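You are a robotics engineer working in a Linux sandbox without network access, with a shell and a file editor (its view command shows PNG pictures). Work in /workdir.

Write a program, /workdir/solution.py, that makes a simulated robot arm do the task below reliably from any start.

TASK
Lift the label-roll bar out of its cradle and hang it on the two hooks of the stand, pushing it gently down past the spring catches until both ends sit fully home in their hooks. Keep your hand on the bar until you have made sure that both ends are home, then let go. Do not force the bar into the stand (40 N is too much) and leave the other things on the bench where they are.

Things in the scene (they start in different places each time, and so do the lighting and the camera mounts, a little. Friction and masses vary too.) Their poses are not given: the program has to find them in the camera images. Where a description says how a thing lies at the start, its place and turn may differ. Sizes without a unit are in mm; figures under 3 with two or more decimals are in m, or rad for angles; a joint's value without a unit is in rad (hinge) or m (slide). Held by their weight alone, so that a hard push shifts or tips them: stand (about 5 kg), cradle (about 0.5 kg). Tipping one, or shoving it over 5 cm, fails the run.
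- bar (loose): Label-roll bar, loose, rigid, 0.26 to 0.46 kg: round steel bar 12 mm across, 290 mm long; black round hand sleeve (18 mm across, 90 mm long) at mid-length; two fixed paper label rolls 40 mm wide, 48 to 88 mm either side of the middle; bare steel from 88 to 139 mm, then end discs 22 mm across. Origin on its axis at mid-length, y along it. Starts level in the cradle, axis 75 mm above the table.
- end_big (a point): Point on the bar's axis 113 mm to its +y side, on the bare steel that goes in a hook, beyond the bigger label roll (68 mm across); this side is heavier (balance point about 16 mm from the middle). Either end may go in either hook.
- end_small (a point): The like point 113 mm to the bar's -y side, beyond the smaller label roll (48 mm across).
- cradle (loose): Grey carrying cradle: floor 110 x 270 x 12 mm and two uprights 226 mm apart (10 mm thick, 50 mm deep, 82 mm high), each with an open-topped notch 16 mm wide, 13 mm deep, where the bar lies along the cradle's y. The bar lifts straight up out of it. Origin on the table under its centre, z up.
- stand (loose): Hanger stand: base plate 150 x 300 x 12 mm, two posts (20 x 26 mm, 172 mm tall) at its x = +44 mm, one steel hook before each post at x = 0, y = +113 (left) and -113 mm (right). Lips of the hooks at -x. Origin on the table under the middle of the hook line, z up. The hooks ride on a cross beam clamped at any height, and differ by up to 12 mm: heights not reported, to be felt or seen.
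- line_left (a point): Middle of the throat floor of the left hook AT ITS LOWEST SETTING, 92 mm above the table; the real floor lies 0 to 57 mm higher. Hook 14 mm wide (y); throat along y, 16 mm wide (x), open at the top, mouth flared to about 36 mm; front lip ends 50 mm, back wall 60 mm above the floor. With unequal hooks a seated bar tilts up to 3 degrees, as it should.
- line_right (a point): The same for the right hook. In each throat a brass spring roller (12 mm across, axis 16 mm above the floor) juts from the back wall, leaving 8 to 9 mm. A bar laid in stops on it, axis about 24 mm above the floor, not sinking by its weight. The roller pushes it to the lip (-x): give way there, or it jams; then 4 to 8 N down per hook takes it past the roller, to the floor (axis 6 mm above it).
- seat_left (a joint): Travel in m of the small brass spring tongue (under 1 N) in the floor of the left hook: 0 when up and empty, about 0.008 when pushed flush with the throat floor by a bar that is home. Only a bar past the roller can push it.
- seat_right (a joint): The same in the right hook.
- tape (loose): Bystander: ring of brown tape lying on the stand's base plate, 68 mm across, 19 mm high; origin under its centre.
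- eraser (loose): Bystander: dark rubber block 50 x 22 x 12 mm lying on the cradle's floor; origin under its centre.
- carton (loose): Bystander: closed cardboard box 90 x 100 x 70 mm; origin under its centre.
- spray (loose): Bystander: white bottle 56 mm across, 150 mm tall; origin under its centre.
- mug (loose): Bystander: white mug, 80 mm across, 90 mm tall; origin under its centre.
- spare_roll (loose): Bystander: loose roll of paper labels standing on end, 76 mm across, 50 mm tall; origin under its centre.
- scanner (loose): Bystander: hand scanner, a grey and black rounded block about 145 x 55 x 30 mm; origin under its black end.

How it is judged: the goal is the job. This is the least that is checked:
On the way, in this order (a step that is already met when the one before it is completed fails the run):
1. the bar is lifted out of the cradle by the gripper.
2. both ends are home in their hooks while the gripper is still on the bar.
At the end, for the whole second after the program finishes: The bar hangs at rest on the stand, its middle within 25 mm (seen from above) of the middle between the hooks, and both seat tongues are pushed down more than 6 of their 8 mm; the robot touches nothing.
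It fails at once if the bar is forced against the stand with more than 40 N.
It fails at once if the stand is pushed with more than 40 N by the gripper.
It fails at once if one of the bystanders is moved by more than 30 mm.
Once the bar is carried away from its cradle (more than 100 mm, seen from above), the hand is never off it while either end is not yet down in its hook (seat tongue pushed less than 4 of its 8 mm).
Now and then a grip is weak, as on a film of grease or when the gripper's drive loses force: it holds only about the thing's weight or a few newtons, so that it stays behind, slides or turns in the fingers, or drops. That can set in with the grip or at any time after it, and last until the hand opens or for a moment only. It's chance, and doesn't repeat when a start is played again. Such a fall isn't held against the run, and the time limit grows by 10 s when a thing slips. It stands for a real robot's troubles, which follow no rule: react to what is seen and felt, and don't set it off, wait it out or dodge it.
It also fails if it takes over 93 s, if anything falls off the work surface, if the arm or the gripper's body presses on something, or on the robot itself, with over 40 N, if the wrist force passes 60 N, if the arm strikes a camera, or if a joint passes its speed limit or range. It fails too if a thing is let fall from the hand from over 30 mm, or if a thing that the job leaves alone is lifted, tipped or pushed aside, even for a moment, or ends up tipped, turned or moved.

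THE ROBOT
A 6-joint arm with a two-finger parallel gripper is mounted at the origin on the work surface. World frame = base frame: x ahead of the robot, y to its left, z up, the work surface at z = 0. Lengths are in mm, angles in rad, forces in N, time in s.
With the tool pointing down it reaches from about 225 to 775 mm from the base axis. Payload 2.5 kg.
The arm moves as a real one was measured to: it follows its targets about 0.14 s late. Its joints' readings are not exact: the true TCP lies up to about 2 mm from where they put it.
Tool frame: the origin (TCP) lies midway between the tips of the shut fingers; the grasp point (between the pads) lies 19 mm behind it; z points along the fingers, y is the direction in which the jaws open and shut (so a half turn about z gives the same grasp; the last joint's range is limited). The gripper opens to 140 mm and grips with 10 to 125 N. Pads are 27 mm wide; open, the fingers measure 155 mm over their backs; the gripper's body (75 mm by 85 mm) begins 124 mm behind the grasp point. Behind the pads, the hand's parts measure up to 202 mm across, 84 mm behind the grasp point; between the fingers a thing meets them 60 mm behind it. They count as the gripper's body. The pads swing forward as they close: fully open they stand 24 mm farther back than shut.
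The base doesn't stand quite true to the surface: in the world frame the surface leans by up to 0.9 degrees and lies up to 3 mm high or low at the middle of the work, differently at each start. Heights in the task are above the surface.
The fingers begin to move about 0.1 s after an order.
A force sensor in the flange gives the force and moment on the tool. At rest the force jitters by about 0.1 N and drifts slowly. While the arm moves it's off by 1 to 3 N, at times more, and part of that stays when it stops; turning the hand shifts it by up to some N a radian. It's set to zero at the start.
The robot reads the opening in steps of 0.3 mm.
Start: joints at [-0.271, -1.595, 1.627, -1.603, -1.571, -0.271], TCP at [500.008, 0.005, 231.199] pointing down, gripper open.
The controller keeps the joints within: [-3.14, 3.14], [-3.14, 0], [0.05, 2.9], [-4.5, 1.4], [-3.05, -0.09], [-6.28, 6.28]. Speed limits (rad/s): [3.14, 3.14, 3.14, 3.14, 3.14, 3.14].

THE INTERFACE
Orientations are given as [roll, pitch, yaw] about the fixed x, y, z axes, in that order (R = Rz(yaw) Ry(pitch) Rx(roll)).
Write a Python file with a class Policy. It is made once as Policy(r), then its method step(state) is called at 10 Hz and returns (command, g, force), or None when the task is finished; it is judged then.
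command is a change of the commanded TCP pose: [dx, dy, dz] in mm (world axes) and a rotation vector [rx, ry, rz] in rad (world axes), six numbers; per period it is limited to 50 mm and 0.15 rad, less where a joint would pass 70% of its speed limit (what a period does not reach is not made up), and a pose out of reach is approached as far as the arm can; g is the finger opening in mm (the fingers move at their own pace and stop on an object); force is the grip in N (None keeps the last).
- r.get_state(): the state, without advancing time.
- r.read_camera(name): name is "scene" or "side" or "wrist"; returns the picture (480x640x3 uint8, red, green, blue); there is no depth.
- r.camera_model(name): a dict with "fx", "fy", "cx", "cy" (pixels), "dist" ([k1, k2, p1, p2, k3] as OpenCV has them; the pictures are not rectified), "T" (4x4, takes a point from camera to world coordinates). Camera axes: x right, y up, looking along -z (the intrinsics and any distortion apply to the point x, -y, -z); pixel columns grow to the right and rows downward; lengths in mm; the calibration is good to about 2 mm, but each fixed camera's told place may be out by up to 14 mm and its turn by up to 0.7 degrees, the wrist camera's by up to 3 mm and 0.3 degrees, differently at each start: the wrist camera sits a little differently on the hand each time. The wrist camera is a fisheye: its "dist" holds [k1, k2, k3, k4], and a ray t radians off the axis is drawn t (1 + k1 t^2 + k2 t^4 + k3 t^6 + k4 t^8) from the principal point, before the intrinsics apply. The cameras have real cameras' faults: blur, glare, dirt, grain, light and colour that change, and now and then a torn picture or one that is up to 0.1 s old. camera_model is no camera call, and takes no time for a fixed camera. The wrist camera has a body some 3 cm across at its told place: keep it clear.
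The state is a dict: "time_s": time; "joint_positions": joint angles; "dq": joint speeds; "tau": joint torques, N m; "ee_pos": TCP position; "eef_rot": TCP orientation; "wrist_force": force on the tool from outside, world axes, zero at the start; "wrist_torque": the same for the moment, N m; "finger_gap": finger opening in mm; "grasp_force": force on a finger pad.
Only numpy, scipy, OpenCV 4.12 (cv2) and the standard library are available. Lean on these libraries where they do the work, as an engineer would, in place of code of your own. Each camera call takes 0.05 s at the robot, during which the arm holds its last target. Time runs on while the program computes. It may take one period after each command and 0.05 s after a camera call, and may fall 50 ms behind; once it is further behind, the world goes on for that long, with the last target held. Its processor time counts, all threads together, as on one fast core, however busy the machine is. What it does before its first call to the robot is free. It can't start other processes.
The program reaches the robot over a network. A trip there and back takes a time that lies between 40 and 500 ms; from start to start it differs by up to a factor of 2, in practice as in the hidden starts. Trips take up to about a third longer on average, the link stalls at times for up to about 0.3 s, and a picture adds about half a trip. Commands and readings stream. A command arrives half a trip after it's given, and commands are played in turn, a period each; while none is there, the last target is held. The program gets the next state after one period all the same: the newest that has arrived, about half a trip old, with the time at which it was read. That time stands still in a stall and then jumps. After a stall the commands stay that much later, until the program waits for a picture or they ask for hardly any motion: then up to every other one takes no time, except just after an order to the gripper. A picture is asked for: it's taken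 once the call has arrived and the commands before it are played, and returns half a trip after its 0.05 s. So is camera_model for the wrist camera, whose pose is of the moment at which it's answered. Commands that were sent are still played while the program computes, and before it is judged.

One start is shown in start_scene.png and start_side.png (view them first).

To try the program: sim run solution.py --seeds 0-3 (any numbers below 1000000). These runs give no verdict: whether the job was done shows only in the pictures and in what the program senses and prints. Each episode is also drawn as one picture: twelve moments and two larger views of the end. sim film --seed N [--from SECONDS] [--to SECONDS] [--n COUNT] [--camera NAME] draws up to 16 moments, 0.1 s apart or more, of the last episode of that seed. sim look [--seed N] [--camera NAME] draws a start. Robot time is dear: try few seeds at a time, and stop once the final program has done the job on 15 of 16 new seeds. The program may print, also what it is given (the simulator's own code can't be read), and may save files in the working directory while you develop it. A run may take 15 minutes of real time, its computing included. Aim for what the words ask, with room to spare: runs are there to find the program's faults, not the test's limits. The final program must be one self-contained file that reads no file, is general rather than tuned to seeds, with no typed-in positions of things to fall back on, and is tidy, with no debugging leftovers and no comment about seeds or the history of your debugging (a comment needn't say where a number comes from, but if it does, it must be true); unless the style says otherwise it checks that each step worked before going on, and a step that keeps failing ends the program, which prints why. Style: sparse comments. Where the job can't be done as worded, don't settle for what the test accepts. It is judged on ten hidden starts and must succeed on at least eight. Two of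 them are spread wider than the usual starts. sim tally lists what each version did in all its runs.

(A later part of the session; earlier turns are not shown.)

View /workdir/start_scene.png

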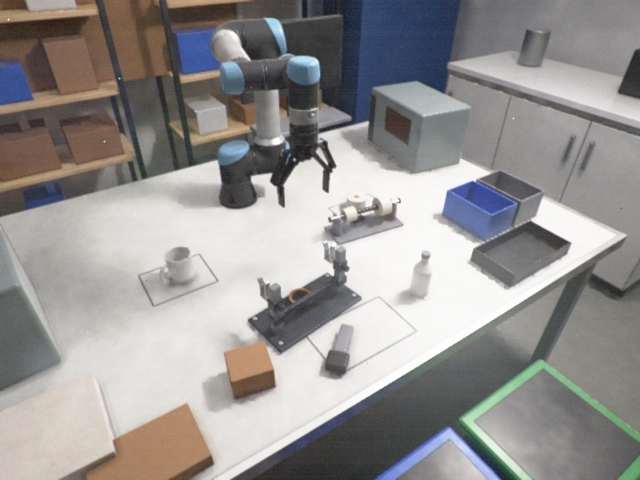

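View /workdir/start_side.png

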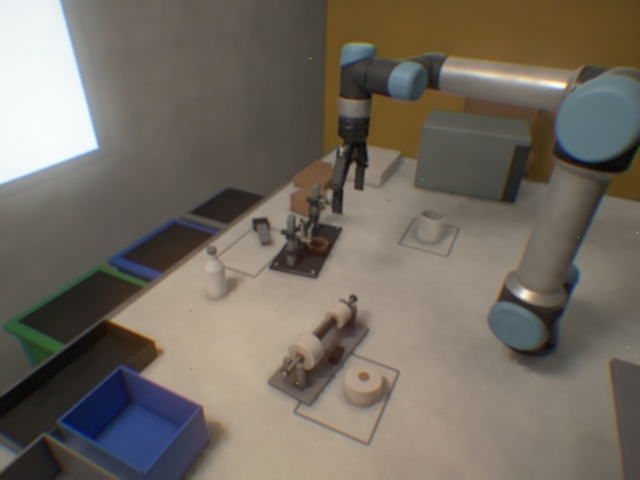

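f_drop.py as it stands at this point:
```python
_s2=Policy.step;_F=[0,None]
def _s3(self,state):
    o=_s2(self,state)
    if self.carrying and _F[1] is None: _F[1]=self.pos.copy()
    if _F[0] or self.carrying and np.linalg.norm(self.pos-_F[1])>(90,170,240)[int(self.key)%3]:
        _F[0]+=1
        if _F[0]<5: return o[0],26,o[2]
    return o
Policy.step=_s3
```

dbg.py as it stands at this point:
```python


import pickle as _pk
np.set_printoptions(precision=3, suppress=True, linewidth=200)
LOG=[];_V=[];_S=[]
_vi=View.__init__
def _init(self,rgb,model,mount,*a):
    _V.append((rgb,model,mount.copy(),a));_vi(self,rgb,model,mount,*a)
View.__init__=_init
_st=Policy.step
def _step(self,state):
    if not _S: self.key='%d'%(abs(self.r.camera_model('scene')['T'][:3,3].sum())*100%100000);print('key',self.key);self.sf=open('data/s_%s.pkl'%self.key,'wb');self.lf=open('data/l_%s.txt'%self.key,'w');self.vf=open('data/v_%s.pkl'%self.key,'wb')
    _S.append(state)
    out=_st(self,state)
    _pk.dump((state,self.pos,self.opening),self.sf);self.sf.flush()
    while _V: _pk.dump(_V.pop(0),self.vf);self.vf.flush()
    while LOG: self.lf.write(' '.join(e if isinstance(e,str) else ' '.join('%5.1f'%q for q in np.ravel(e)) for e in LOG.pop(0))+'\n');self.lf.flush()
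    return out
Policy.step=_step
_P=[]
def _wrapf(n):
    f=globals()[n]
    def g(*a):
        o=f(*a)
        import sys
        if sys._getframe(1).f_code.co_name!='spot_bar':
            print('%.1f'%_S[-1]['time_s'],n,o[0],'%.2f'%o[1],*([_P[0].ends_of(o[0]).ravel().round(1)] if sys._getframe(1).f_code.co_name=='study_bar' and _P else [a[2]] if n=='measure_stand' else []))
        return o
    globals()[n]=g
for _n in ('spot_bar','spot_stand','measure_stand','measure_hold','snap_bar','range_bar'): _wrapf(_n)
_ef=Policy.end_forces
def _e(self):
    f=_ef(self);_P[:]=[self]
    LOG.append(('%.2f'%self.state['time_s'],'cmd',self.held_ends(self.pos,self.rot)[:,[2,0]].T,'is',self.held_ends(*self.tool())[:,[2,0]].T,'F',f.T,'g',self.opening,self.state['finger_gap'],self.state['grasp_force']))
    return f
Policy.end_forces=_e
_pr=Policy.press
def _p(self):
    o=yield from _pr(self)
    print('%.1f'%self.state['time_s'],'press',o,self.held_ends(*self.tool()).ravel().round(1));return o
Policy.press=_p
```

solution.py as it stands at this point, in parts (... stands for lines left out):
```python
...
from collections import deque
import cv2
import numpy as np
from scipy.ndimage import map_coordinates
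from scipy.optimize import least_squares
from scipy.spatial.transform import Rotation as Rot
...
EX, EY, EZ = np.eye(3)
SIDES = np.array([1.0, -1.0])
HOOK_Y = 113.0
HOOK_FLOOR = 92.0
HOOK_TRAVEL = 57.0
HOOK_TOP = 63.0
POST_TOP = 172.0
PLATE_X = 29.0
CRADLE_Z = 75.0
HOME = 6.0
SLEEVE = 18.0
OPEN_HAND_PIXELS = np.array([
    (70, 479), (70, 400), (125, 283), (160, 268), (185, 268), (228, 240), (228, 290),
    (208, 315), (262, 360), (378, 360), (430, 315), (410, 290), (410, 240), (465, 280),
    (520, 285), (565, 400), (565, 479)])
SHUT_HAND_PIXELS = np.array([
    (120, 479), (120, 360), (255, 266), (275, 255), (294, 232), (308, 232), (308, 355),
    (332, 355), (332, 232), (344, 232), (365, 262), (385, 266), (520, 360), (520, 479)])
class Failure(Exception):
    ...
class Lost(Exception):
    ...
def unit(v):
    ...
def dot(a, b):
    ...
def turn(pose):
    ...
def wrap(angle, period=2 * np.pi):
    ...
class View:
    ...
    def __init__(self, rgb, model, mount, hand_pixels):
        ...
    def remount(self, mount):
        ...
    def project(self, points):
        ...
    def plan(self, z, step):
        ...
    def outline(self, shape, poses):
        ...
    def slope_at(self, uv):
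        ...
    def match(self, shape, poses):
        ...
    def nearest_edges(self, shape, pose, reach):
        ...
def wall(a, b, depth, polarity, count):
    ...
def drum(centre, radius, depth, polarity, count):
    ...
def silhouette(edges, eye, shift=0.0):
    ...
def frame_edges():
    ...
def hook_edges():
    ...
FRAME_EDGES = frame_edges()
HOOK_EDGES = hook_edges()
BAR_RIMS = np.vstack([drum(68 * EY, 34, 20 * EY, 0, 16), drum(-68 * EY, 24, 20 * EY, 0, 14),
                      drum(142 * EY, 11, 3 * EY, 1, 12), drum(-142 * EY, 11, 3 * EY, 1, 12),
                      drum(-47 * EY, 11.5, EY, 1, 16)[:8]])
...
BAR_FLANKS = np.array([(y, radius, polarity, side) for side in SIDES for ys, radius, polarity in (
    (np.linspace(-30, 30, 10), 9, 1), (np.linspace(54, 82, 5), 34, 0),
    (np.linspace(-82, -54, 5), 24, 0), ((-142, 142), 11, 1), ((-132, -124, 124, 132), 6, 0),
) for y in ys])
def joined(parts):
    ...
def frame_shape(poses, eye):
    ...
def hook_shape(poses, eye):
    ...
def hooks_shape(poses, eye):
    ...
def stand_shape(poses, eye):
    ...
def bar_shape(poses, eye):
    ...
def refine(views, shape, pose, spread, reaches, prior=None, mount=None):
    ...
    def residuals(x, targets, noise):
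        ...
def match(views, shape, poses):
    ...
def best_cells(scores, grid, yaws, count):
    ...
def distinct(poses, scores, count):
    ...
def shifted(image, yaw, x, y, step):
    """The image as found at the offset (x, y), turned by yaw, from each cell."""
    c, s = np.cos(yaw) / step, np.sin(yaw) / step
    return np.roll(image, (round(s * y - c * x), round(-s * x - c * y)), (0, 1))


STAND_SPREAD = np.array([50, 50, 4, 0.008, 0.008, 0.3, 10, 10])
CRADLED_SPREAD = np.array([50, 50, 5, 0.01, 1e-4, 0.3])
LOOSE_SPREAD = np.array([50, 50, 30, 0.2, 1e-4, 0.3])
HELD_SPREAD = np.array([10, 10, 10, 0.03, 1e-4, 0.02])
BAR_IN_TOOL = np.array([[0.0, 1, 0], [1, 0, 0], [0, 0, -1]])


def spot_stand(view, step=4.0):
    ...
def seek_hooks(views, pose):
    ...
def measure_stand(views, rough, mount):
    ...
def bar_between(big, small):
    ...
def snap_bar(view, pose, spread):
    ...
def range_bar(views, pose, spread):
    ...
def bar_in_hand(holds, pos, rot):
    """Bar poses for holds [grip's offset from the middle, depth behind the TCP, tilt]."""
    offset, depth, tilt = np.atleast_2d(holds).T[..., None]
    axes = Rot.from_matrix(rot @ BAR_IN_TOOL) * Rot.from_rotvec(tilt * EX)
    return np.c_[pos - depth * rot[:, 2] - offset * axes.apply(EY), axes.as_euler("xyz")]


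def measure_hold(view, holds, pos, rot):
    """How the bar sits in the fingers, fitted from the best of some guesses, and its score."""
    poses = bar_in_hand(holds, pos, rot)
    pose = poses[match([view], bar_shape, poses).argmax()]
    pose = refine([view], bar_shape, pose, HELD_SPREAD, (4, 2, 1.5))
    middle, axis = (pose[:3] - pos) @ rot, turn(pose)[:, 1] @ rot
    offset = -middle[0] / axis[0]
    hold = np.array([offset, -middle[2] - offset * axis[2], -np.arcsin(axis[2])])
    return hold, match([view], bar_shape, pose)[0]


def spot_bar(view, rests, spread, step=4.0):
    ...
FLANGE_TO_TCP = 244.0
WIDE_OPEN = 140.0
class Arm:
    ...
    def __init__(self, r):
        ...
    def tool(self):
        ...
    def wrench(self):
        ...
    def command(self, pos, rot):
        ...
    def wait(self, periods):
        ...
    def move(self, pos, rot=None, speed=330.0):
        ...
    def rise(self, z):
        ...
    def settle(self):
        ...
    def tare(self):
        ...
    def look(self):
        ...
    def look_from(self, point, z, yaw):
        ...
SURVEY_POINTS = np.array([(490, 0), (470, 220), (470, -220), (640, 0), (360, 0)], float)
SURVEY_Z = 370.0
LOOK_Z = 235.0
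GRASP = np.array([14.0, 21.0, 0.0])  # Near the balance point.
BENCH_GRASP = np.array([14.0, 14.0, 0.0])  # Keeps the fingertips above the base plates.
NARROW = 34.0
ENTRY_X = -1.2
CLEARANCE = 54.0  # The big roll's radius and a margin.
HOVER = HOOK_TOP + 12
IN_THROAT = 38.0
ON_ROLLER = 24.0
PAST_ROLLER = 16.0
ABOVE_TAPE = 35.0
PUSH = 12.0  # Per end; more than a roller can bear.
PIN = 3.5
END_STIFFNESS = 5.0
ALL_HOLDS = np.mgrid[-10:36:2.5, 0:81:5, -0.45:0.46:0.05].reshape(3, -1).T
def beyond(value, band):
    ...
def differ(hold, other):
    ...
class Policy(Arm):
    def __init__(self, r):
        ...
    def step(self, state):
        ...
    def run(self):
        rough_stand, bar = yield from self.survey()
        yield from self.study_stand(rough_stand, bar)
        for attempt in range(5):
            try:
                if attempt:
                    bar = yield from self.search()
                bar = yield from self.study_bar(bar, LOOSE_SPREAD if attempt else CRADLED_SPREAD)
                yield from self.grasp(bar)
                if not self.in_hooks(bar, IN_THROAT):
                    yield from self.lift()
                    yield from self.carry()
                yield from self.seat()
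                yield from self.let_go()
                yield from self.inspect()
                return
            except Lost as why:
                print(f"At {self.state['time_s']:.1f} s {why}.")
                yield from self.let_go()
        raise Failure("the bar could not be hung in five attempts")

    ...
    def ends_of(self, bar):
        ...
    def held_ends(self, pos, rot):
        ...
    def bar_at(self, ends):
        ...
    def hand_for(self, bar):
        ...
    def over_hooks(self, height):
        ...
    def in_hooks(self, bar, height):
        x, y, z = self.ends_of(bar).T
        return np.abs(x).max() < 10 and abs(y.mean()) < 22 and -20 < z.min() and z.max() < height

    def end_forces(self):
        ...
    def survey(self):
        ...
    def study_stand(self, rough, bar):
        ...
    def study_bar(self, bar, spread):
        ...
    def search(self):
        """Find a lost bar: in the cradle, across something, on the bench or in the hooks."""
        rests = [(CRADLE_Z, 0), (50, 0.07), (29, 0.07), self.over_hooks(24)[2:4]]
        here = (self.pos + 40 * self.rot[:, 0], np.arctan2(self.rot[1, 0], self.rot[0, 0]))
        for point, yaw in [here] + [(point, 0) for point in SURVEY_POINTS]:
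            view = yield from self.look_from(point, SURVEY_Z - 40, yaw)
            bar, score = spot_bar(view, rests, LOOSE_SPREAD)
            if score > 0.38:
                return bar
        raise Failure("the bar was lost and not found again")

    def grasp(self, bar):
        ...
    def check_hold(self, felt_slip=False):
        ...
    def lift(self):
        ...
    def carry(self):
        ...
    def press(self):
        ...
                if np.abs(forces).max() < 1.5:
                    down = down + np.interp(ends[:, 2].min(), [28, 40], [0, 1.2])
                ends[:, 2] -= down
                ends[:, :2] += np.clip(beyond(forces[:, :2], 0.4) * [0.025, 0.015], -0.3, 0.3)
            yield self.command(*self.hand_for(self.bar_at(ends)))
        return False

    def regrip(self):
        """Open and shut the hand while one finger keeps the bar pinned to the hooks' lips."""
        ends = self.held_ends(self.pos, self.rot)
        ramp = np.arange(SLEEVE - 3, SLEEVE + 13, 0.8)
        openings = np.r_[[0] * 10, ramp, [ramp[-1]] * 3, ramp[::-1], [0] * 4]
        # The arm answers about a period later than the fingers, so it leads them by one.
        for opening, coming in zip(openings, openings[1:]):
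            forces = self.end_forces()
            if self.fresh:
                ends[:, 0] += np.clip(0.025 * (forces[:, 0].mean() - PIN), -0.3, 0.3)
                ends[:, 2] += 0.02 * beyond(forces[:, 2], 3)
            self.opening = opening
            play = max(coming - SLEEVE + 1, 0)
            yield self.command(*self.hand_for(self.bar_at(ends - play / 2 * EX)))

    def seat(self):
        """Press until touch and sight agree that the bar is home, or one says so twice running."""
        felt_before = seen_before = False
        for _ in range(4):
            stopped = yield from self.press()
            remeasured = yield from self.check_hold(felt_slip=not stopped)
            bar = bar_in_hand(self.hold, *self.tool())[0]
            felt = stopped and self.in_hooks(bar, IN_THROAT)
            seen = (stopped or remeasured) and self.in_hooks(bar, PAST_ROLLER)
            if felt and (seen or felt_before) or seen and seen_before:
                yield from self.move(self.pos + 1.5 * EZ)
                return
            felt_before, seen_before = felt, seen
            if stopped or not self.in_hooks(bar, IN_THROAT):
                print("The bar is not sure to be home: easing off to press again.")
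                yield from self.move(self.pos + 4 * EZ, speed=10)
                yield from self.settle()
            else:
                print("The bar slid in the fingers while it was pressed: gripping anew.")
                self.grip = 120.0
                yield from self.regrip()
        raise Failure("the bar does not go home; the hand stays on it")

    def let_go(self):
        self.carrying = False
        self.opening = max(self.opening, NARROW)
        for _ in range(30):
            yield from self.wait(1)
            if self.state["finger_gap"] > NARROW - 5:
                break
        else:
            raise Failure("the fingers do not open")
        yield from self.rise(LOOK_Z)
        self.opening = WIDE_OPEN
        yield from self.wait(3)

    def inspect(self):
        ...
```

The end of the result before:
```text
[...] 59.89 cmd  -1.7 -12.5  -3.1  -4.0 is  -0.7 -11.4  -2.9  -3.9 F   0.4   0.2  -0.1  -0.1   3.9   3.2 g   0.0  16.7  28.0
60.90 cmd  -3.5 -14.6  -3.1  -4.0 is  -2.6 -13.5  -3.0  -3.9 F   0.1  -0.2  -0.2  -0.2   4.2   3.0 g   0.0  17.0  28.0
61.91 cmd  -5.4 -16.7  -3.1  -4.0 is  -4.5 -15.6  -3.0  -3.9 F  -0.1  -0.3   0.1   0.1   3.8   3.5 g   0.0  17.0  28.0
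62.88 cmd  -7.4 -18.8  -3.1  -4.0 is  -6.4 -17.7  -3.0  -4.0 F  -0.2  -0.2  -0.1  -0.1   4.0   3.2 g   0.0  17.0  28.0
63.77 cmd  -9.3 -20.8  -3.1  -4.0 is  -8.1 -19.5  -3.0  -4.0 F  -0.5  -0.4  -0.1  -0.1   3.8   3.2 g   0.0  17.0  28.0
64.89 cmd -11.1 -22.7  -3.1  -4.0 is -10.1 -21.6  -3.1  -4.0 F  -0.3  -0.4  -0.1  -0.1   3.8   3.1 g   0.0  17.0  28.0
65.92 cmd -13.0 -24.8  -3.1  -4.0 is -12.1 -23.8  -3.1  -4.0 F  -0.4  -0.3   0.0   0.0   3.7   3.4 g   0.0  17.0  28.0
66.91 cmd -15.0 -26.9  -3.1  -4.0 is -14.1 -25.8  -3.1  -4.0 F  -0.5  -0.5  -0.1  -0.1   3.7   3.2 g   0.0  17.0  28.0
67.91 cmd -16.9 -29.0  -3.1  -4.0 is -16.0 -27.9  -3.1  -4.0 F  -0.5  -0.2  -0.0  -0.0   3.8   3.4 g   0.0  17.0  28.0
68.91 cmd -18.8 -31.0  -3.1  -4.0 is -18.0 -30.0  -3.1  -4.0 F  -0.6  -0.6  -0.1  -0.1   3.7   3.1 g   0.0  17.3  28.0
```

```bash
cd /workdir; python3 - <<'E'
s=open('v.py').read()
s=s.replace('''    middle, axis = (pose[:3] - pos) @ rot, turn(pose)[:, 1] @ rot
    offset = -middle[0] / axis[0]
    hold = np.array([offset, -middle[2] - offset * axis[2], -np.arcsin(axis[2])])
    return hold, match(''','''    return hold_of(pose, pos, rot), match(''')
s=s.replace('''def measure_hold''','''def hold_of(bar, pos, rot):
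    middle, axis = (bar[:3] - pos) @ rot, turn(bar)[:, 1] @ rot
    offset = -middle[0] / axis[0]
    return np.array([offset, -middle[2] - offset * axis[2], -np.arcsin(axis[2])])


def measure_hold''')
open('v.py','w').write(s)
s=open('c.py').read()
a=s.index("    def press");b=s.index("    def regrip")
s=s[:a]+'''    def press(self, heed_pads):
        """Lower each end, giving way sideways; True once both stand still under the push."""
        ends = self.held_ends(self.pos, self.rot)
        # From a roller to the floor is 18 mm; a hand that goes much farther is sliding on the bar.
        lowest = np.minimum(ends[:, 2], ON_ROLLER) - ON_ROLLER
        under_way = deque([np.zeros(2)], 4)
        pads = deque([self.grip], 8)
        firm = deque(maxlen=5)
        for _ in range(220):
            forces = self.end_forces()
            up = forces[:, 2]
            heights = self.held_ends(*self.tool())[:, 2]
            spare = heights - lowest
            pads.append(self.state["grasp_force"])
            weak = heed_pads and max(pads) < self.grip / 2 and heights.max() < ON_ROLLER - 2
            sliding = spare.mean() < (0 if up.sum() < PUSH else -3) or spare.min() < -12
            if weak or sliding or self.pos[2] < self.stand[2] + ABOVE_TAPE:
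                return False
            if self.fresh:
                if up.min() > 0.8 * PUSH and np.abs(forces[:, 0]).max() < 3.5:
                    firm.append(heights)
                else:
                    firm.clear()
                if len(firm) == firm.maxlen and np.ptp(firm, axis=0).max() < 0.4:
                    return True
                # Steps not yet felt, because of the delay, count as force to come.
                down = 0.045 * (PUSH - up - END_STIFFNESS * sum(under_way))
                under_way.append(down)
                if np.abs(forces).max() < 1.5:
                    down = down + np.interp(ends[:, 2].min(), [28, 40], [0, 1.2])
                ends[:, 2] -= down
                ends[:, :2] += np.clip(beyond(forces[:, :2], 0.4) * [0.025, 0.015], -0.3, 0.3)
            yield self.command(*self.hand_for(self.bar_at(ends)))
        return False

'''+s[b:]
a=s.index("    def seat");b=s.index("    def let_go")
s=s[:a]+'''    def seat(self):
        """Press until both ends stop firmly, and a picture or a second press bears that out."""
        felt_before = False
        for attempt in range(5):
            stopped = yield from self.press(heed_pads=attempt < 2)
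            yield from self.check_hold(felt_slip=not stopped)
            ends = self.held_ends(*self.tool())
            inside = ends[:, 2].mean() < IN_THROAT
            if stopped and inside and (felt_before or ends[:, 2].max() < PAST_ROLLER):
                yield from self.move(self.pos + 1.5 * EZ)
                return
            felt_before = stopped and inside
            if stopped or not inside:
                print("The bar is not sure to be home: easing off to press again.")
                yield from self.move(self.pos + 4 * EZ, speed=10)
                yield from self.settle()
            else:
                print("The grip gave way while the bar was pressed: gripping anew.")
                ends[:, 2] = ends[:, 2].clip(HOME, ON_ROLLER)
                self.hold = hold_of(self.bar_at(ends), *self.tool())
                self.grip = 110.0
                yield from self.regrip()
        raise Failure("the bar does not go home; the hand stays on it")

'''+s[b:]
s=s.replace("-20 < z.min()","-10 < z.min()")
open('c.py','w').write(s)
E
cat > f_hover.py <<'E'
_s2=Policy.step;_F=[0]
def _s3(self,state):
    o=_s2(self,state)
    if o and (_F[0] or self.carrying and self.in_hooks(bar_in_hand(self.hold,*self.tool())[0],70)):
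        _F[0]+=1
        if _F[0]<5: return o[0],26,o[2]
    return o
Policy.step=_s3
E
cat > f_lift.py <<'E'
_l=Policy.lift;_F=[0]
def _l2(self):
    if not _F[0]: self.opening=18.6
    _F[0]=1
    yield from _l(self)
Policy.lift=_l2
E
cat > f_grease.py <<'E'
_s2=Policy.step;_F=[0]
def _s3(self,state):
    if not _F[0] and self.carrying and self.in_hooks(bar_in_hand(self.hold,*self.tool())[0],27):
        _F[0]=1;self.opening=17.85;print('inject')
    if self.opening==17.85: state=dict(state,grasp_force=78.)
    return _s2(self,state)
Policy.step=_s3
E
sed -i 's/(90,170,240)\[int(self.key)%3\]/160/; s/if _F\[0\]<5/if o and _F[0]<5/' f_drop.py
cat v.py c.py > solution.py; for p in "32 hover" "33 lift" "34 grease" "11 drop"; do set -- $p; cat solution.py dbg.py f_$2.py > dev.py; echo == $2; sim run dev.py --seeds $1 | grep -v 'snap\|spot_stand'; done
```

```text
== hover
seed 32: stopped at 26.76 s: the program stopped with an error, or used up its computing time (26.76 s, 1.52 s of it while the program computed)
  peaks (forces smoothed over 0.04 s; joint_speed as a share of its limit): {'wrist_N': 5.8, 'joint_speed': 0.47}
  printed:
    Traceback (most recent call last):
      File "/workdir/dev.py", line 877, in _s3
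        o=_s2(self,state)
      File "/workdir/dev.py", line 847, in _step
        out=_st(self,state)
      File "/workdir/dev.py", line 548, in step
        return next(self.job, None)
      File "/workdir/dev.py", line 565, in run
        yield from self.seat()
      File "/workdir/dev.py", line 792, in seat
        stopped = yield from self.press(heed_pads=attempt < 2)
                             ~~~~~~~~~~^^^^^^^^^^^^^^^^^^^^^^^
    TypeError: _p() got an unexpected keyword argument 'heed_pads'
    key 76305
    1.5 spot_bar [454.988 344.556  77.067   0.006  -0.      0.056] 0.44
    9.5 measure_stand [ 642.452 -185.267    0.803    0.007   -0.009   -0.121  135.589  125.955] 0.65 [-0.364 -0.29   0.14   0.001  0.005 -0.009]
    15.1 range_bar [450.813 342.517  75.316   0.004  -0.      0.068] 0.61
    19.2 measure_hold [15.429 19.241 -0.001] 0.33
    20.5 measure_hold [15.402 19.588 -0.003] 0.33
    25.0 measure_hold [15.302 19.117  0.002] 0.30
seed 32 drawn, picture: /workdir/pics/film_35_32.png
1 run
== lift
seed 33: stopped at 43.90 s: the program stopped with an error, or used up its computing time (43.9 s, 3.92 s of it while the program computed)
  peaks (forces smoothed over 0.04 s; joint_speed as a share of its limit): {'wrist_N': 5.02, 'joint_speed': 0.45}
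  printed:
    Traceback (most recent call last):
      File "/workdir/dev.py", line 847, in _step
        out=_st(self,state)
      File "/workdir/dev.py", line 548, in step
        return next(self.job, None)
      File "/workdir/dev.py", line 565, in run
        yield from self.seat()
      File "/workdir/dev.py", line 792, in seat
        stopped = yield from self.press(heed_pads=attempt < 2)
                             ~~~~~~~~~~^^^^^^^^^^^^^^^^^^^^^^^
    TypeError: _p() got an unexpected keyword argument 'heed_pads'
    key 77368
    1.6 spot_bar [582.17  218.037  68.958   0.007  -0.      0.008] 0.57
    9.9 measure_stand [ 506.722 -303.922   -1.285    0.002    0.008   -0.025  129.775  138.46 ] 0.65 [-1.409  2.111  0.158 -0.002  0.006 -0.008]
    15.4 range_bar [576.129 216.049  71.823   0.001  -0.      0.016] 0.66
    19.5 measure_hold [14.835 19.725  0.004] 0.31
    20.7 measure_hold [14.614 17.981 -0.007] 0.13
    20.7 measure_hold [14.967 -2.587  0.002] 0.38
    21.6 measure_hold [14.46  18.441 -0.013] 0.12
    21.6 measure_hold [14.945 -2.447  0.001] 0.38
    At 25.1 s the grip was weak, so the bar was put back.
    28.1 spot_bar [576.264 216.164  69.387  -0.014  -0.      0.018] 0.71
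    32.8 range_bar [576.438 216.035  71.929  -0.     -0.      0.018] 0.67
    36.9 measure_hold [14.99  19.056  0.005] 0.31
    38.2 measure_hold [14.909 19.764  0.002] 0.31
    42.4 measure_hold [14.847 19.545  0.004] 0.33
seed 33 drawn, picture: /workdir/pics/film_36_33.png
1 run
== grease
seed 34: stopped at 28.97 s: the program stopped with an error, or used up its computing time (28.97 s, 1.56 s of it while the program computed)
  peaks (forces smoothed over 0.04 s; joint_speed as a share of its limit): {'wrist_N': 4.48, 'joint_speed': 0.39}
  printed:
    Traceback (most recent call last):
      File "/workdir/dev.py", line 880, in _s3
        return _s2(self,state)
      File "/workdir/dev.py", line 847, in _step
        out=_st(self,state)
      File "/workdir/dev.py", line 548, in step
        return next(self.job, None)
      File "/workdir/dev.py", line 565, in run
        yield from self.seat()
      File "/workdir/dev.py", line 792, in seat
        stopped = yield from self.press(heed_pads=attempt < 2)
                             ~~~~~~~~~~^^^^^^^^^^^^^^^^^^^^^^^
    TypeError: _p() got an unexpected keyword argument 'heed_pads'
    key 76113
    1.6 spot_bar [524.618 -91.175  69.535   0.003   0.      0.154] 0.65
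    10.9 measure_stand [426.531 360.57   -1.692   0.007   0.003   0.248 130.67  123.537] 0.65 [ 0.29  -1.358 -0.748  0.002  0.002 -0.009]
    16.7 range_bar [527.49  -91.428  72.295   0.014  -0.      0.163] 0.62
    21.3 measure_hold [15.257 19.836 -0.017] 0.31
    22.8 measure_hold [15.237 19.831 -0.018] 0.32
    27.0 measure_hold [15.265 18.5   -0.007] 0.32
seed 34 drawn, picture: /workdir/pics/film_37_34.png
1 run
== drop
seed 11: stopped at 52.01 s: the program stopped with an error, or used up its computing time (52.01 s, 4.84 s of it while the program computed)
  peaks (forces smoothed over 0.04 s; joint_speed as a share of its limit): {'wrist_N': 9.24, 'joint_speed': 0.53}
  printed:
    Traceback (most recent call last):
      File "/workdir/dev.py", line 877, in _s3
        o=_s2(self,state)
      File "/workdir/dev.py", line 847, in _step
        out=_st(self,state)
      File "/workdir/dev.py", line 548, in step
        return next(self.job, None)
      File "/workdir/dev.py", line 565, in run
        yield from self.seat()
      File "/workdir/dev.py", line 792, in seat
        stopped = yield from self.press(heed_pads=attempt < 2)
                             ~~~~~~~~~~^^^^^^^^^^^^^^^^^^^^^^^
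    TypeError: _p() got an unexpected keyword argument 'heed_pads'
    key 74389
    1.5 spot_bar [ 603.971 -203.215   69.821   -0.      -0.      -0.153] 0.58
    9.7 measure_stand [510.846 183.082  -5.619   0.002  -0.007  -0.423 106.078 107.34 ] 0.66 [-1.182 -1.345 -1.754  0.004 -0.001 -0.009]
    14.7 range_bar [ 608.172 -200.37    72.626    0.007   -0.      -0.146] 0.65
    19.1 measure_hold [15.462 19.833 -0.017] 0.30
    20.4 measure_hold [15.499 19.622 -0.018] 0.27
    At 22.9 s the bar slipped out of the fingers.
    25.5 spot_bar [734.08   57.376 113.762   0.003   0.     -2.819] 0.19
    29.3 spot_bar [ 328.838 -328.286   24.634    0.07     0.       1.4  ] 0.50
    36.8 range_bar [ 329.398 -328.966   24.546    0.06    -0.       1.402] 0.55
    41.4 measure_hold [14.179 13.233  0.004] 0.26
    42.7 measure_hold [14.267 13.374  0.004] 0.27
    50.3 measure_hold [14.075 13.524  0.006] 0.29
seed 11 drawn, picture: /workdir/pics/film_38_11.png
1 run
```

```bash
cd /workdir; sed -i 's/def _p(self):/def _p(self,**k):/; s/_pr(self)$/_pr(self,**k)/' dbg.py; grep -n "_pr(" dbg.py; for p in "32 hover" "34 grease"; do set -- $p; cat solution.py dbg.py f_$2.py > dev.py; echo == $2; sim run dev.py --seeds $1 | grep -v 'snap\|spot_stand'; done
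```

```text
39:    o=yield from _pr(self,**k)
== hover
seed 32: ran (86.53 s, 11.73 s of it while the program computed)
  peaks (forces smoothed over 0.04 s; joint_speed as a share of its limit): {'wrist_N': 23.28, 'joint_speed': 0.47}
  printed:
    key 76305
    1.5 spot_bar [454.988 344.556  77.067   0.006  -0.      0.056] 0.44
    9.5 measure_stand [ 642.486 -185.276    0.844    0.007   -0.009   -0.12   135.517  125.925] 0.65 [-0.406 -0.308  0.145  0.001  0.005 -0.009]
    15.1 range_bar [450.83  342.507  75.276   0.005  -0.      0.068] 0.61
    19.2 measure_hold [15.388 19.326 -0.003] 0.33
    20.5 measure_hold [15.337 19.876 -0.007] 0.33
    25.0 measure_hold [15.262 18.975  0.001] 0.30
    At 28.2 s the bar slipped out of the fingers.
    31.2 spot_bar [ 646.379 -188.058  157.073    0.017    0.       3.077] 0.39
    37.0 spot_bar [ 640.48  -184.486  156.132   -0.14    -0.      -0.099] 0.26 [  -3.1  113.4    3.2    1.9 -110.1   45.9]
    39.0 spot_bar [ 637.962 -188.56   152.341    0.187    0.      -0.118] 0.41 [  -2.8  108.5   36.3   -2.6 -113.9    5.4]
    44.0 range_bar [ 635.252 -184.724  156.744    0.167    0.      -0.088] 0.35 [  -9.2  112.3   38.5   -2.3 -110.7   12. ]
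    45.5 spot_bar [ 628.264 -185.367  151.821    0.006   -0.       2.976] 0.22 [  -7.6  112.2   14.1  -17.8 -113.6   26.7]
    47.5 spot_bar [ 650.248 -190.315  151.959    0.193   -0.      -0.27 ] 0.29 [  26.4  106.8   36.2   -6.9 -112.8    4.5]
    49.7 spot_bar [ 639.432 -187.066  150.834    0.159   -0.      -0.121] 0.31 [  -1.1  110.6   31.6   -1.7 -112.8    7. ]
    At 50.0 s the bar could not be measured.
    52.3 spot_bar [ 638.707 -155.101   94.993   -0.177   -0.      -0.107] 0.34
    56.3 spot_bar [710.812 -89.758  31.25   -0.009   0.      3.019] 0.31
    59.6 spot_bar [ 644.205 -203.459  118.022    0.01    -0.      -0.119] 0.43
    64.6 spot_bar [ 642.984 -177.589  115.591    0.1      0.      -0.144] 0.28 [   3.4  121.   -10.4   -2.1 -104.   -21.7]
    66.6 spot_bar [ 637.316 -176.229  113.277    0.111   -0.      -0.1  ] 0.35 [  -7.3  121.5  -11.4   -3.  -103.2  -25.2]
    70.0 range_bar [ 639.285 -186.055  137.908    0.05    -0.      -0.118] 0.53 [  -2.   112.7    6.4   -1.5 -113.1    6.4]
    74.3 measure_hold [14.868 18.441 -0.   ] 0.29
    79.6 press True [  -1.8  112.     4.7   -1.1 -113.6    2. ]
    79.8 measure_hold [14.448 19.916 -0.001] 0.28
    84.7 range_bar [ 639.929 -186.291  137.998    0.047   -0.      -0.109] 0.48 [  -2.3  112.6    6.1    0.1 -113.2    6.8]
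    Done: both ends are home, axis 6.1 and 6.8 mm above the floors.
seed 32 drawn, picture: /workdir/pics/film_39_32.png
1 run
== grease
seed 34: ran (72.71 s, 2.38 s of it while the program computed)
  peaks (forces smoothed over 0.04 s; joint_speed as a share of its limit): {'wrist_N': 20.38, 'joint_speed': 0.38}
  printed:
    key 76113
    1.6 spot_bar [524.618 -91.175  69.535   0.003   0.      0.154] 0.65
    11.1 measure_stand [426.585 360.647  -1.7     0.008   0.002   0.248 130.684 123.53 ] 0.65 [ 0.373 -1.177 -0.708  0.003  0.001 -0.009]
    16.7 range_bar [527.452 -91.389  72.424   0.014  -0.      0.163] 0.63
    21.3 measure_hold [15.414 19.615 -0.015] 0.31
    22.9 measure_hold [15.353 19.565 -0.016] 0.32
    27.1 measure_hold [15.324 18.193 -0.004] 0.32
    inject
    47.4 press False [  -1.7  113.     2.5   -2.1 -112.7   -2.7]
    47.7 measure_hold [13.324 24.103 -0.002] 0.14
    47.7 measure_hold [13.893 36.383  0.024] 0.28
    48.7 measure_hold [13.38  23.71   0.001] 0.14
    48.7 measure_hold [13.881 35.955  0.027] 0.28
    The grip gave way while the bar was pressed: gripping anew.
    65.0 press True [  -0.9  112.7    3.3   -2.  -112.4   -9.7]
    65.3 measure_hold [13.476 37.398  0.019] 0.26
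    70.7 range_bar [424.823 360.046 131.323   0.04   -0.      0.248] 0.47 [  -2.2  113.8    6.    -2.1 -112.1    5.8]
    Done: both ends are home, axis 6.0 and 5.8 mm above the floors.
seed 34 drawn, picture: /workdir/pics/film_40_34.png
1 run
```

```bash
cd /workdir; python3 - <<'E'
s=open('c.py').read()
s=s.replace('''        """Find a lost bar: in the cradle, across something, on the bench or in the hooks."""
        rests = [(CRADLE_Z, 0), (50, 0.07), (29, 0.07), self.over_hooks(24)[2:4]]
''','''        """Find a lost bar: in the hooks, in the cradle, across something or on the bench."""
        hung = [self.bar_at(np.array([[ENTRY_X, HOOK_Y, left], [ENTRY_X, -HOOK_Y, right]]))
                for left in (HOME, ON_ROLLER) for right in (HOME, ON_ROLLER)]
        rests = [(CRADLE_Z, 0), (50, 0.07), (29, 0.07)]
''')
s=s.replace('''            bar, score = spot_bar(view, rests, LOOSE_SPREAD)
''','''            fits = [snap_bar(view, pose, CRADLED_SPREAD) for pose in hung]
            bar, score = max(*fits, spot_bar(view, rests, LOOSE_SPREAD), key=lambda fit: fit[1])
''')
open('c.py','w').write(s)
E
sed -i 's/CRADLED_SPREAD/RESTING_SPREAD/g' v.py c.py; cat v.py c.py > solution.py; awk 'length>100' solution.py; cat solution.py dbg.py f_hover.py > dev.py; sim run dev.py --seeds 32 | grep -v 'snap\|spot_stand'
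```

```text
seed 32: ran (50.57 s, 3.58 s of it while the program computed)
  peaks (forces smoothed over 0.04 s; joint_speed as a share of its limit): {'wrist_N': 23.14, 'joint_speed': 0.47}
  printed:
    key 76305
    1.5 spot_bar [454.988 344.556  77.067   0.006  -0.      0.056] 0.44
    9.5 measure_stand [ 642.485 -185.276    0.785    0.007   -0.009   -0.121  135.596  125.962] 0.65 [-0.33  -0.35   0.121  0.001  0.005 -0.009]
    15.0 range_bar [450.855 342.503  75.268   0.004  -0.      0.068] 0.61
    19.2 measure_hold [15.337 19.372 -0.002] 0.33
    20.5 measure_hold [15.341 19.85  -0.006] 0.33
    24.9 measure_hold [15.209 19.162  0.001] 0.31
    At 28.2 s the bar slipped out of the fingers.
    31.2 spot_bar [ 649.981 -190.741   69.067    0.003   -0.       2.951] 0.32
    35.8 range_bar [ 639.401 -186.075  137.961    0.049   -0.      -0.119] 0.49 [  -1.8  112.7    6.3   -1.6 -113.1    6.6]
    39.8 measure_hold [14.854 18.581 -0.   ] 0.29
    43.6 press True [  -1.4  112.1    5.3   -1.  -113.7    4.4]
    44.0 measure_hold [14.786 18.761 -0.004] 0.30
    48.8 range_bar [ 640.332 -186.44   138.244    0.05    -0.      -0.115] 0.47 [  -1.3  112.5    6.7   -0.1 -113.3    6.7]
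    Done: both ends are home, axis 6.7 and 6.7 mm above the floors.
seed 32 drawn, picture: /workdir/pics/film_41_32.png
1 run
```

```bash
cd /workdir; sim run solution.py --seeds 200-207 | grep -v 'printed\|drawn'; sim run solution.py --seeds 208-215 | grep -v 'printed\|drawn'
```

```text
seed 200: ran (46.58 s, 1.88 s of it while the program computed)
  peaks (forces smoothed over 0.04 s; joint_speed as a share of its limit): {'wrist_N': 19.5, 'joint_speed': 0.38}
    Done: both ends are home, axis 6.2 and 6.5 mm above the floors.
seed 201: ran (48.64 s, 1.88 s of it while the program computed)
  peaks (forces smoothed over 0.04 s; joint_speed as a share of its limit): {'wrist_N': 18.88, 'joint_speed': 0.39}
    Done: both ends are home, axis 7.0 and 5.6 mm above the floors.
seed 202: ran (52.93 s, 2.16 s of it while the program computed)
  peaks (forces smoothed over 0.04 s; joint_speed as a share of its limit): {'wrist_N': 20.86, 'joint_speed': 0.39}
    Done: both ends are home, axis 5.5 and 6.0 mm above the floors.
seed 203: ran (53.13 s, 1.74 s of it while the program computed)
  peaks (forces smoothed over 0.04 s; joint_speed as a share of its limit): {'wrist_N': 17.93, 'joint_speed': 0.4}
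    Done: both ends are home, axis 4.8 and 6.9 mm above the floors.
seed 204: ran (50.04 s, 1.81 s of it while the program computed)
  peaks (forces smoothed over 0.04 s; joint_speed as a share of its limit): {'wrist_N': 20.88, 'joint_speed': 0.39}
    Done: both ends are home, axis 5.9 and 5.8 mm above the floors.
seed 205: ran (48.32 s, 1.68 s of it while the program computed)
  peaks (forces smoothed over 0.04 s; joint_speed as a share of its limit): {'wrist_N': 19.27, 'joint_speed': 0.4}
    Done: both ends are home, axis 5.8 and 6.3 mm above the floors.
seed 206: ran (47.01 s, 1.66 s of it while the program computed)
  peaks (forces smoothed over 0.04 s; joint_speed as a share of its limit): {'wrist_N': 17.99, 'joint_speed': 0.38}
    Done: both ends are home, axis 6.0 and 6.7 mm above the floors.
seed 207: ran (50.36 s, 1.73 s of it while the program computed)
  peaks (forces smoothed over 0.04 s; joint_speed as a share of its limit): {'wrist_N': 20.07, 'joint_speed': 0.39}
    Done: both ends are home, axis 5.2 and 6.1 mm above the floors.
8 run
seed 208: ran (47.92 s, 1.98 s of it while the program computed)
  peaks (forces smoothed over 0.04 s; joint_speed as a share of its limit): {'wrist_N': 18.72, 'joint_speed': 0.39}
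    Done: both ends are home, axis 6.3 and 6.0 mm above the floors.
seed 209: ran (49.85 s, 1.91 s of it while the program computed)
  peaks (forces smoothed over 0.04 s; joint_speed as a share of its limit): {'wrist_N': 19.82, 'joint_speed': 0.45}
    Done: both ends are home, axis 5.7 and 6.2 mm above the floors.
seed 210: ran (49.68 s, 1.9 s of it while the program computed)
  peaks (forces smoothed over 0.04 s; joint_speed as a share of its limit): {'wrist_N': 20.03, 'joint_speed': 0.46}
    Done: both ends are home, axis 6.6 and 6.2 mm above the floors.
seed 211: ran (49.1 s, 1.93 s of it while the program computed)
  peaks (forces smoothed over 0.04 s; joint_speed as a share of its limit): {'wrist_N': 19.29, 'joint_speed': 0.39}
    Done: both ends are home, axis 7.4 and 5.1 mm above the floors.
seed 212: ran (49.21 s, 1.77 s of it while the program computed)
  peaks (forces smoothed over 0.04 s; joint_speed as a share of its limit): {'wrist_N': 18.7, 'joint_speed': 0.44}
    Done: both ends are home, axis 5.0 and 7.0 mm above the floors.
seed 213: ran (44.37 s, 1.7 s of it while the program computed)
  peaks (forces smoothed over 0.04 s; joint_speed as a share of its limit): {'wrist_N': 19.85, 'joint_speed': 0.52}
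    Done: both ends are home, axis 7.2 and 5.8 mm above the floors.
seed 214: ran (48.03 s, 1.58 s of it while the program computed)
  peaks (forces smoothed over 0.04 s; joint_speed as a share of its limit): {'wrist_N': 18.8, 'joint_speed': 0.39}
    Done: both ends are home, axis 5.6 and 6.2 mm above the floors.
seed 215: ran (48.31 s, 1.69 s of it while the program computed)
  peaks (forces smoothed over 0.04 s; joint_speed as a share of its limit): {'wrist_N': 18.44, 'joint_speed': 0.38}
    Done: both ends are home, axis 5.6 and 7.1 mm above the floors.
8 run
```

```bash
cd /workdir; python3 - <<'E'
import cv2,glob,numpy as np
t=[]
for s in range(200,216):
    im=cv2.imread(glob.glob(f'pics/film_*_{s}.png')[0])
    a=np.vstack([im[50:200,40:260],im[500:650,940:1160]])
    t.append(np.hstack([a,im[700:1000,160:440]]))
cv2.imwrite('m.png',np.vstack([np.hstack(t[i:i+4]) for i in range(0,16,4)]))
E
sim tally; grep -n "open(\|seed\|pickle" solution.py; grep -n "#" solution.py
```

View /workdir/m.png

```text
versions 1-8: 23 runs
version 9, solution.py: 8 runs, on seeds 100-107; peak wrist force 20 N, highest fall 0 mm, largest shift of a thing to be left alone 0 mm
version 10, dev.py: 1 runs, on seeds 103; peak wrist force 21 N, highest fall 0 mm, largest shift of a thing to be left alone 0 mm
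version 11, dev.py: 1 runs, on seeds 30; peak wrist force 21 N, highest fall 0 mm, largest shift of a thing to be left alone 0 mm
version 12, dev.py: 1 runs, on seeds 31; peak wrist force 17 N, highest fall 0 mm, largest shift of a thing to be left alone 0 mm
version 13, dev.py: 1 runs, on seeds 32; peak wrist force 6 N, highest fall 0 mm, largest shift of a thing to be left alone 0 mm
version 14, dev.py: 1 runs, on seeds 33; peak wrist force 5 N, highest fall 0 mm, largest shift of a thing to be left alone 0 mm
version 15, dev.py: 1 runs, on seeds 34; peak wrist force 4 N, highest fall 0 mm, largest shift of a thing to be left alone 0 mm
version 16, dev.py: 1 runs, on seeds 11; peak wrist force 9 N, highest fall 73 mm, largest shift of a thing to be left alone 18 mm
version 17, dev.py: 1 runs, on seeds 32; peak wrist force 23 N, highest fall 31 mm, largest shift of a thing to be left alone 0 mm
version 18, dev.py: 1 runs, on seeds 34; peak wrist force 20 N, highest fall 0 mm, largest shift of a thing to be left alone 0 mm
version 19, dev.py: 1 runs, on seeds 32; peak wrist force 23 N, highest fall 31 mm, largest shift of a thing to be left alone 0 mm
version 20, solution.py as it stands: 16 runs, on seeds 200-215; peak wrist force 21 N, highest fall 0 mm, largest shift of a thing to be left alone 0 mm
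61:# ---------------------------------------------------------------- vision
188:# Columns: place along the bar, radius, polarity, side.
244:        # Cauchy loss on the edges alone, so that the prior keeps its pull.
419:# ---------------------------------------------------------------- motion
465:            spin -= 2 * np.pi * unit(spin)  # The long way round spares the last joint's range.
482:        self.pos, self.rot = self.tool()  # The target was not reached: go on from here.
508:# ---------------------------------------------------------------- the job
513:GRASP = np.array([14.0, 21.0, 0.0])  # Near the balance point.
514:BENCH_GRASP = np.array([14.0, 14.0, 0.0])  # Keeps the fingertips above the base plates.
517:CLEARANCE = 54.0  # The big roll's radius and a margin.
523:PUSH = 12.0  # Per end; more than a roller can bear.
574:    # An "ends" array holds the bar's left and right end in the stand's frame,
575:    # with z counted from the floor of each end's hook.
744:        # From a roller to the floor is 18 mm; a hand that goes much farther is sliding on the bar.
766:                # Steps not yet felt, because of the delay, count as force to come.
781:        # The arm answers about a period later than the fingers, so it leads them by one.
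```

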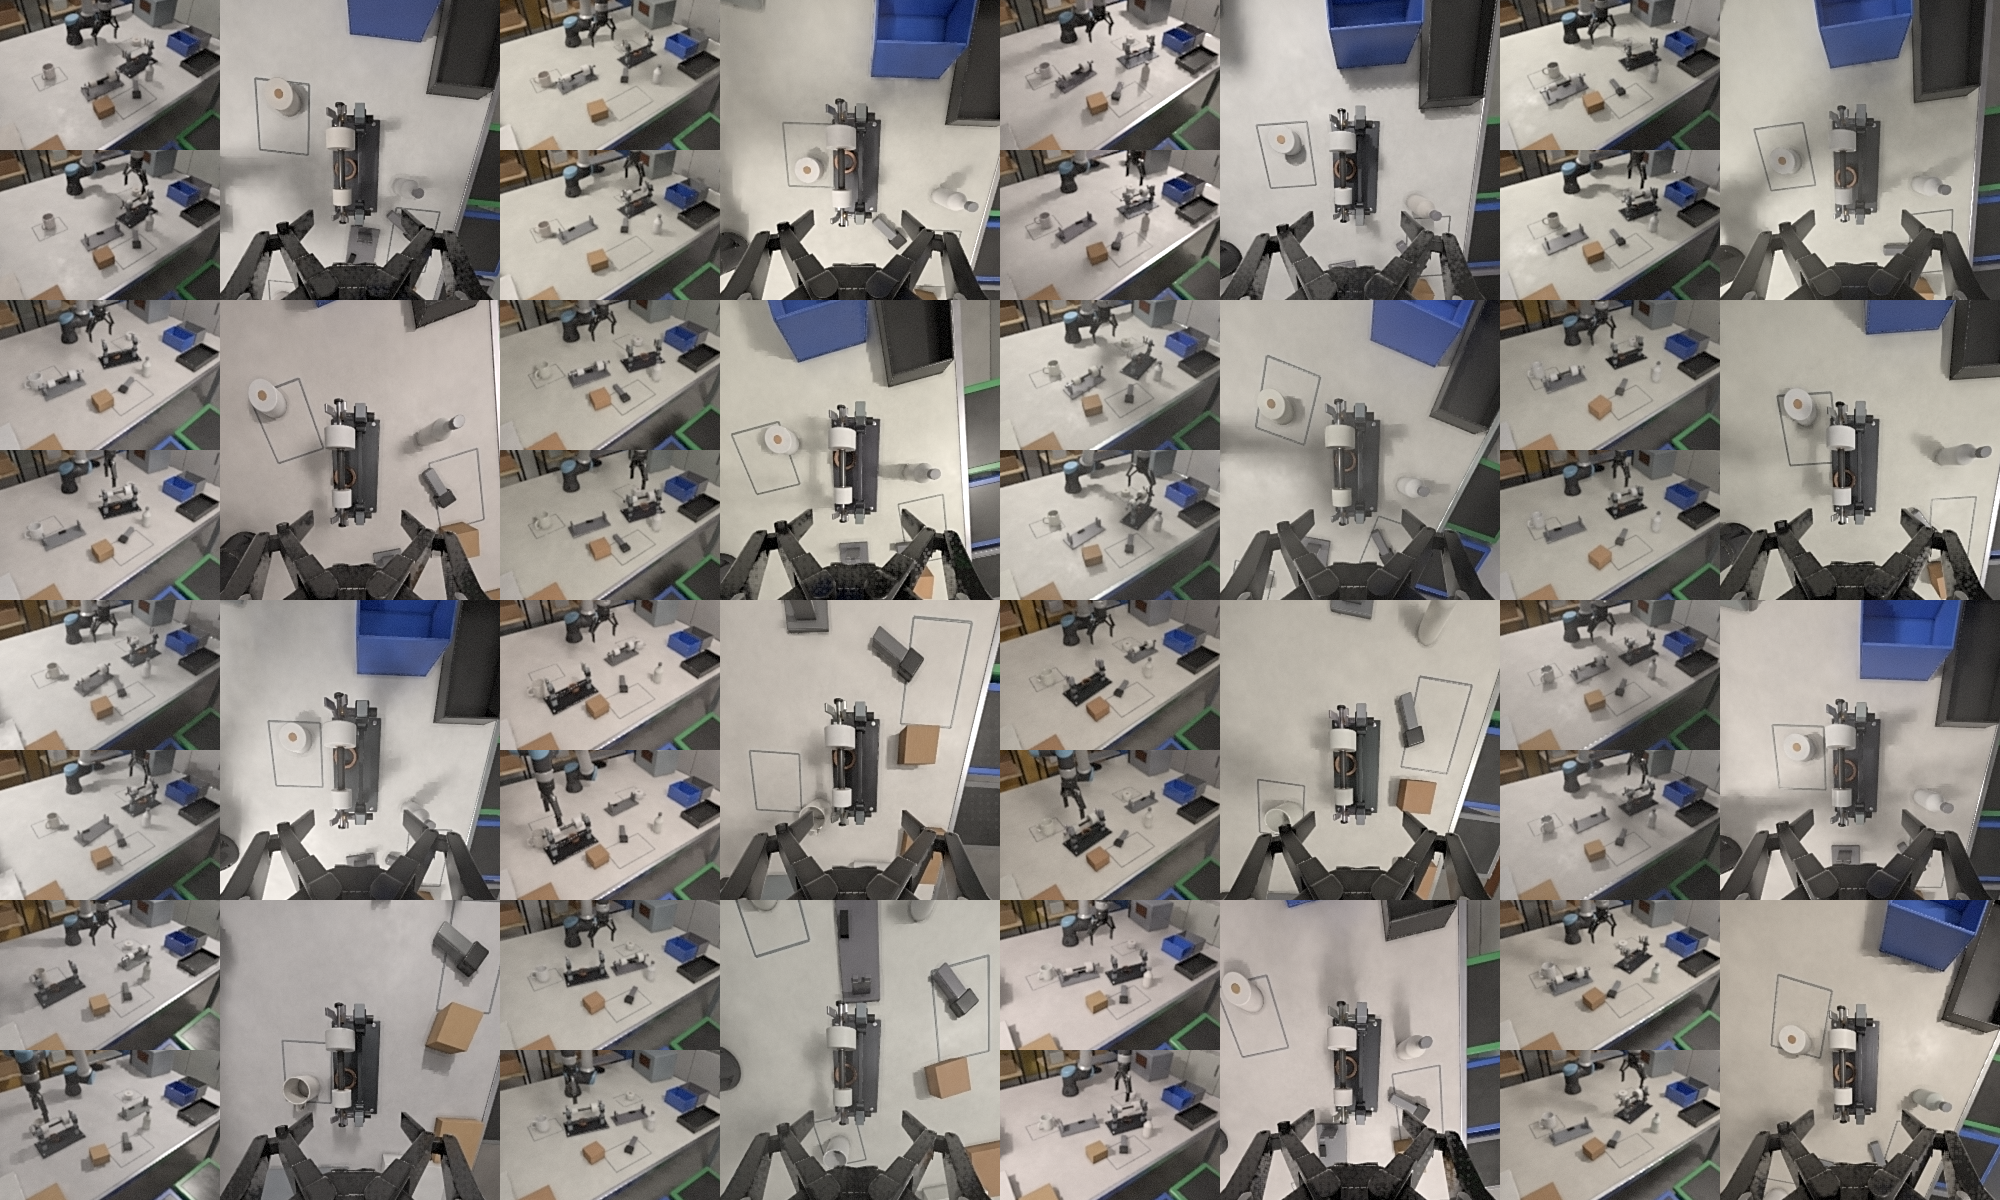

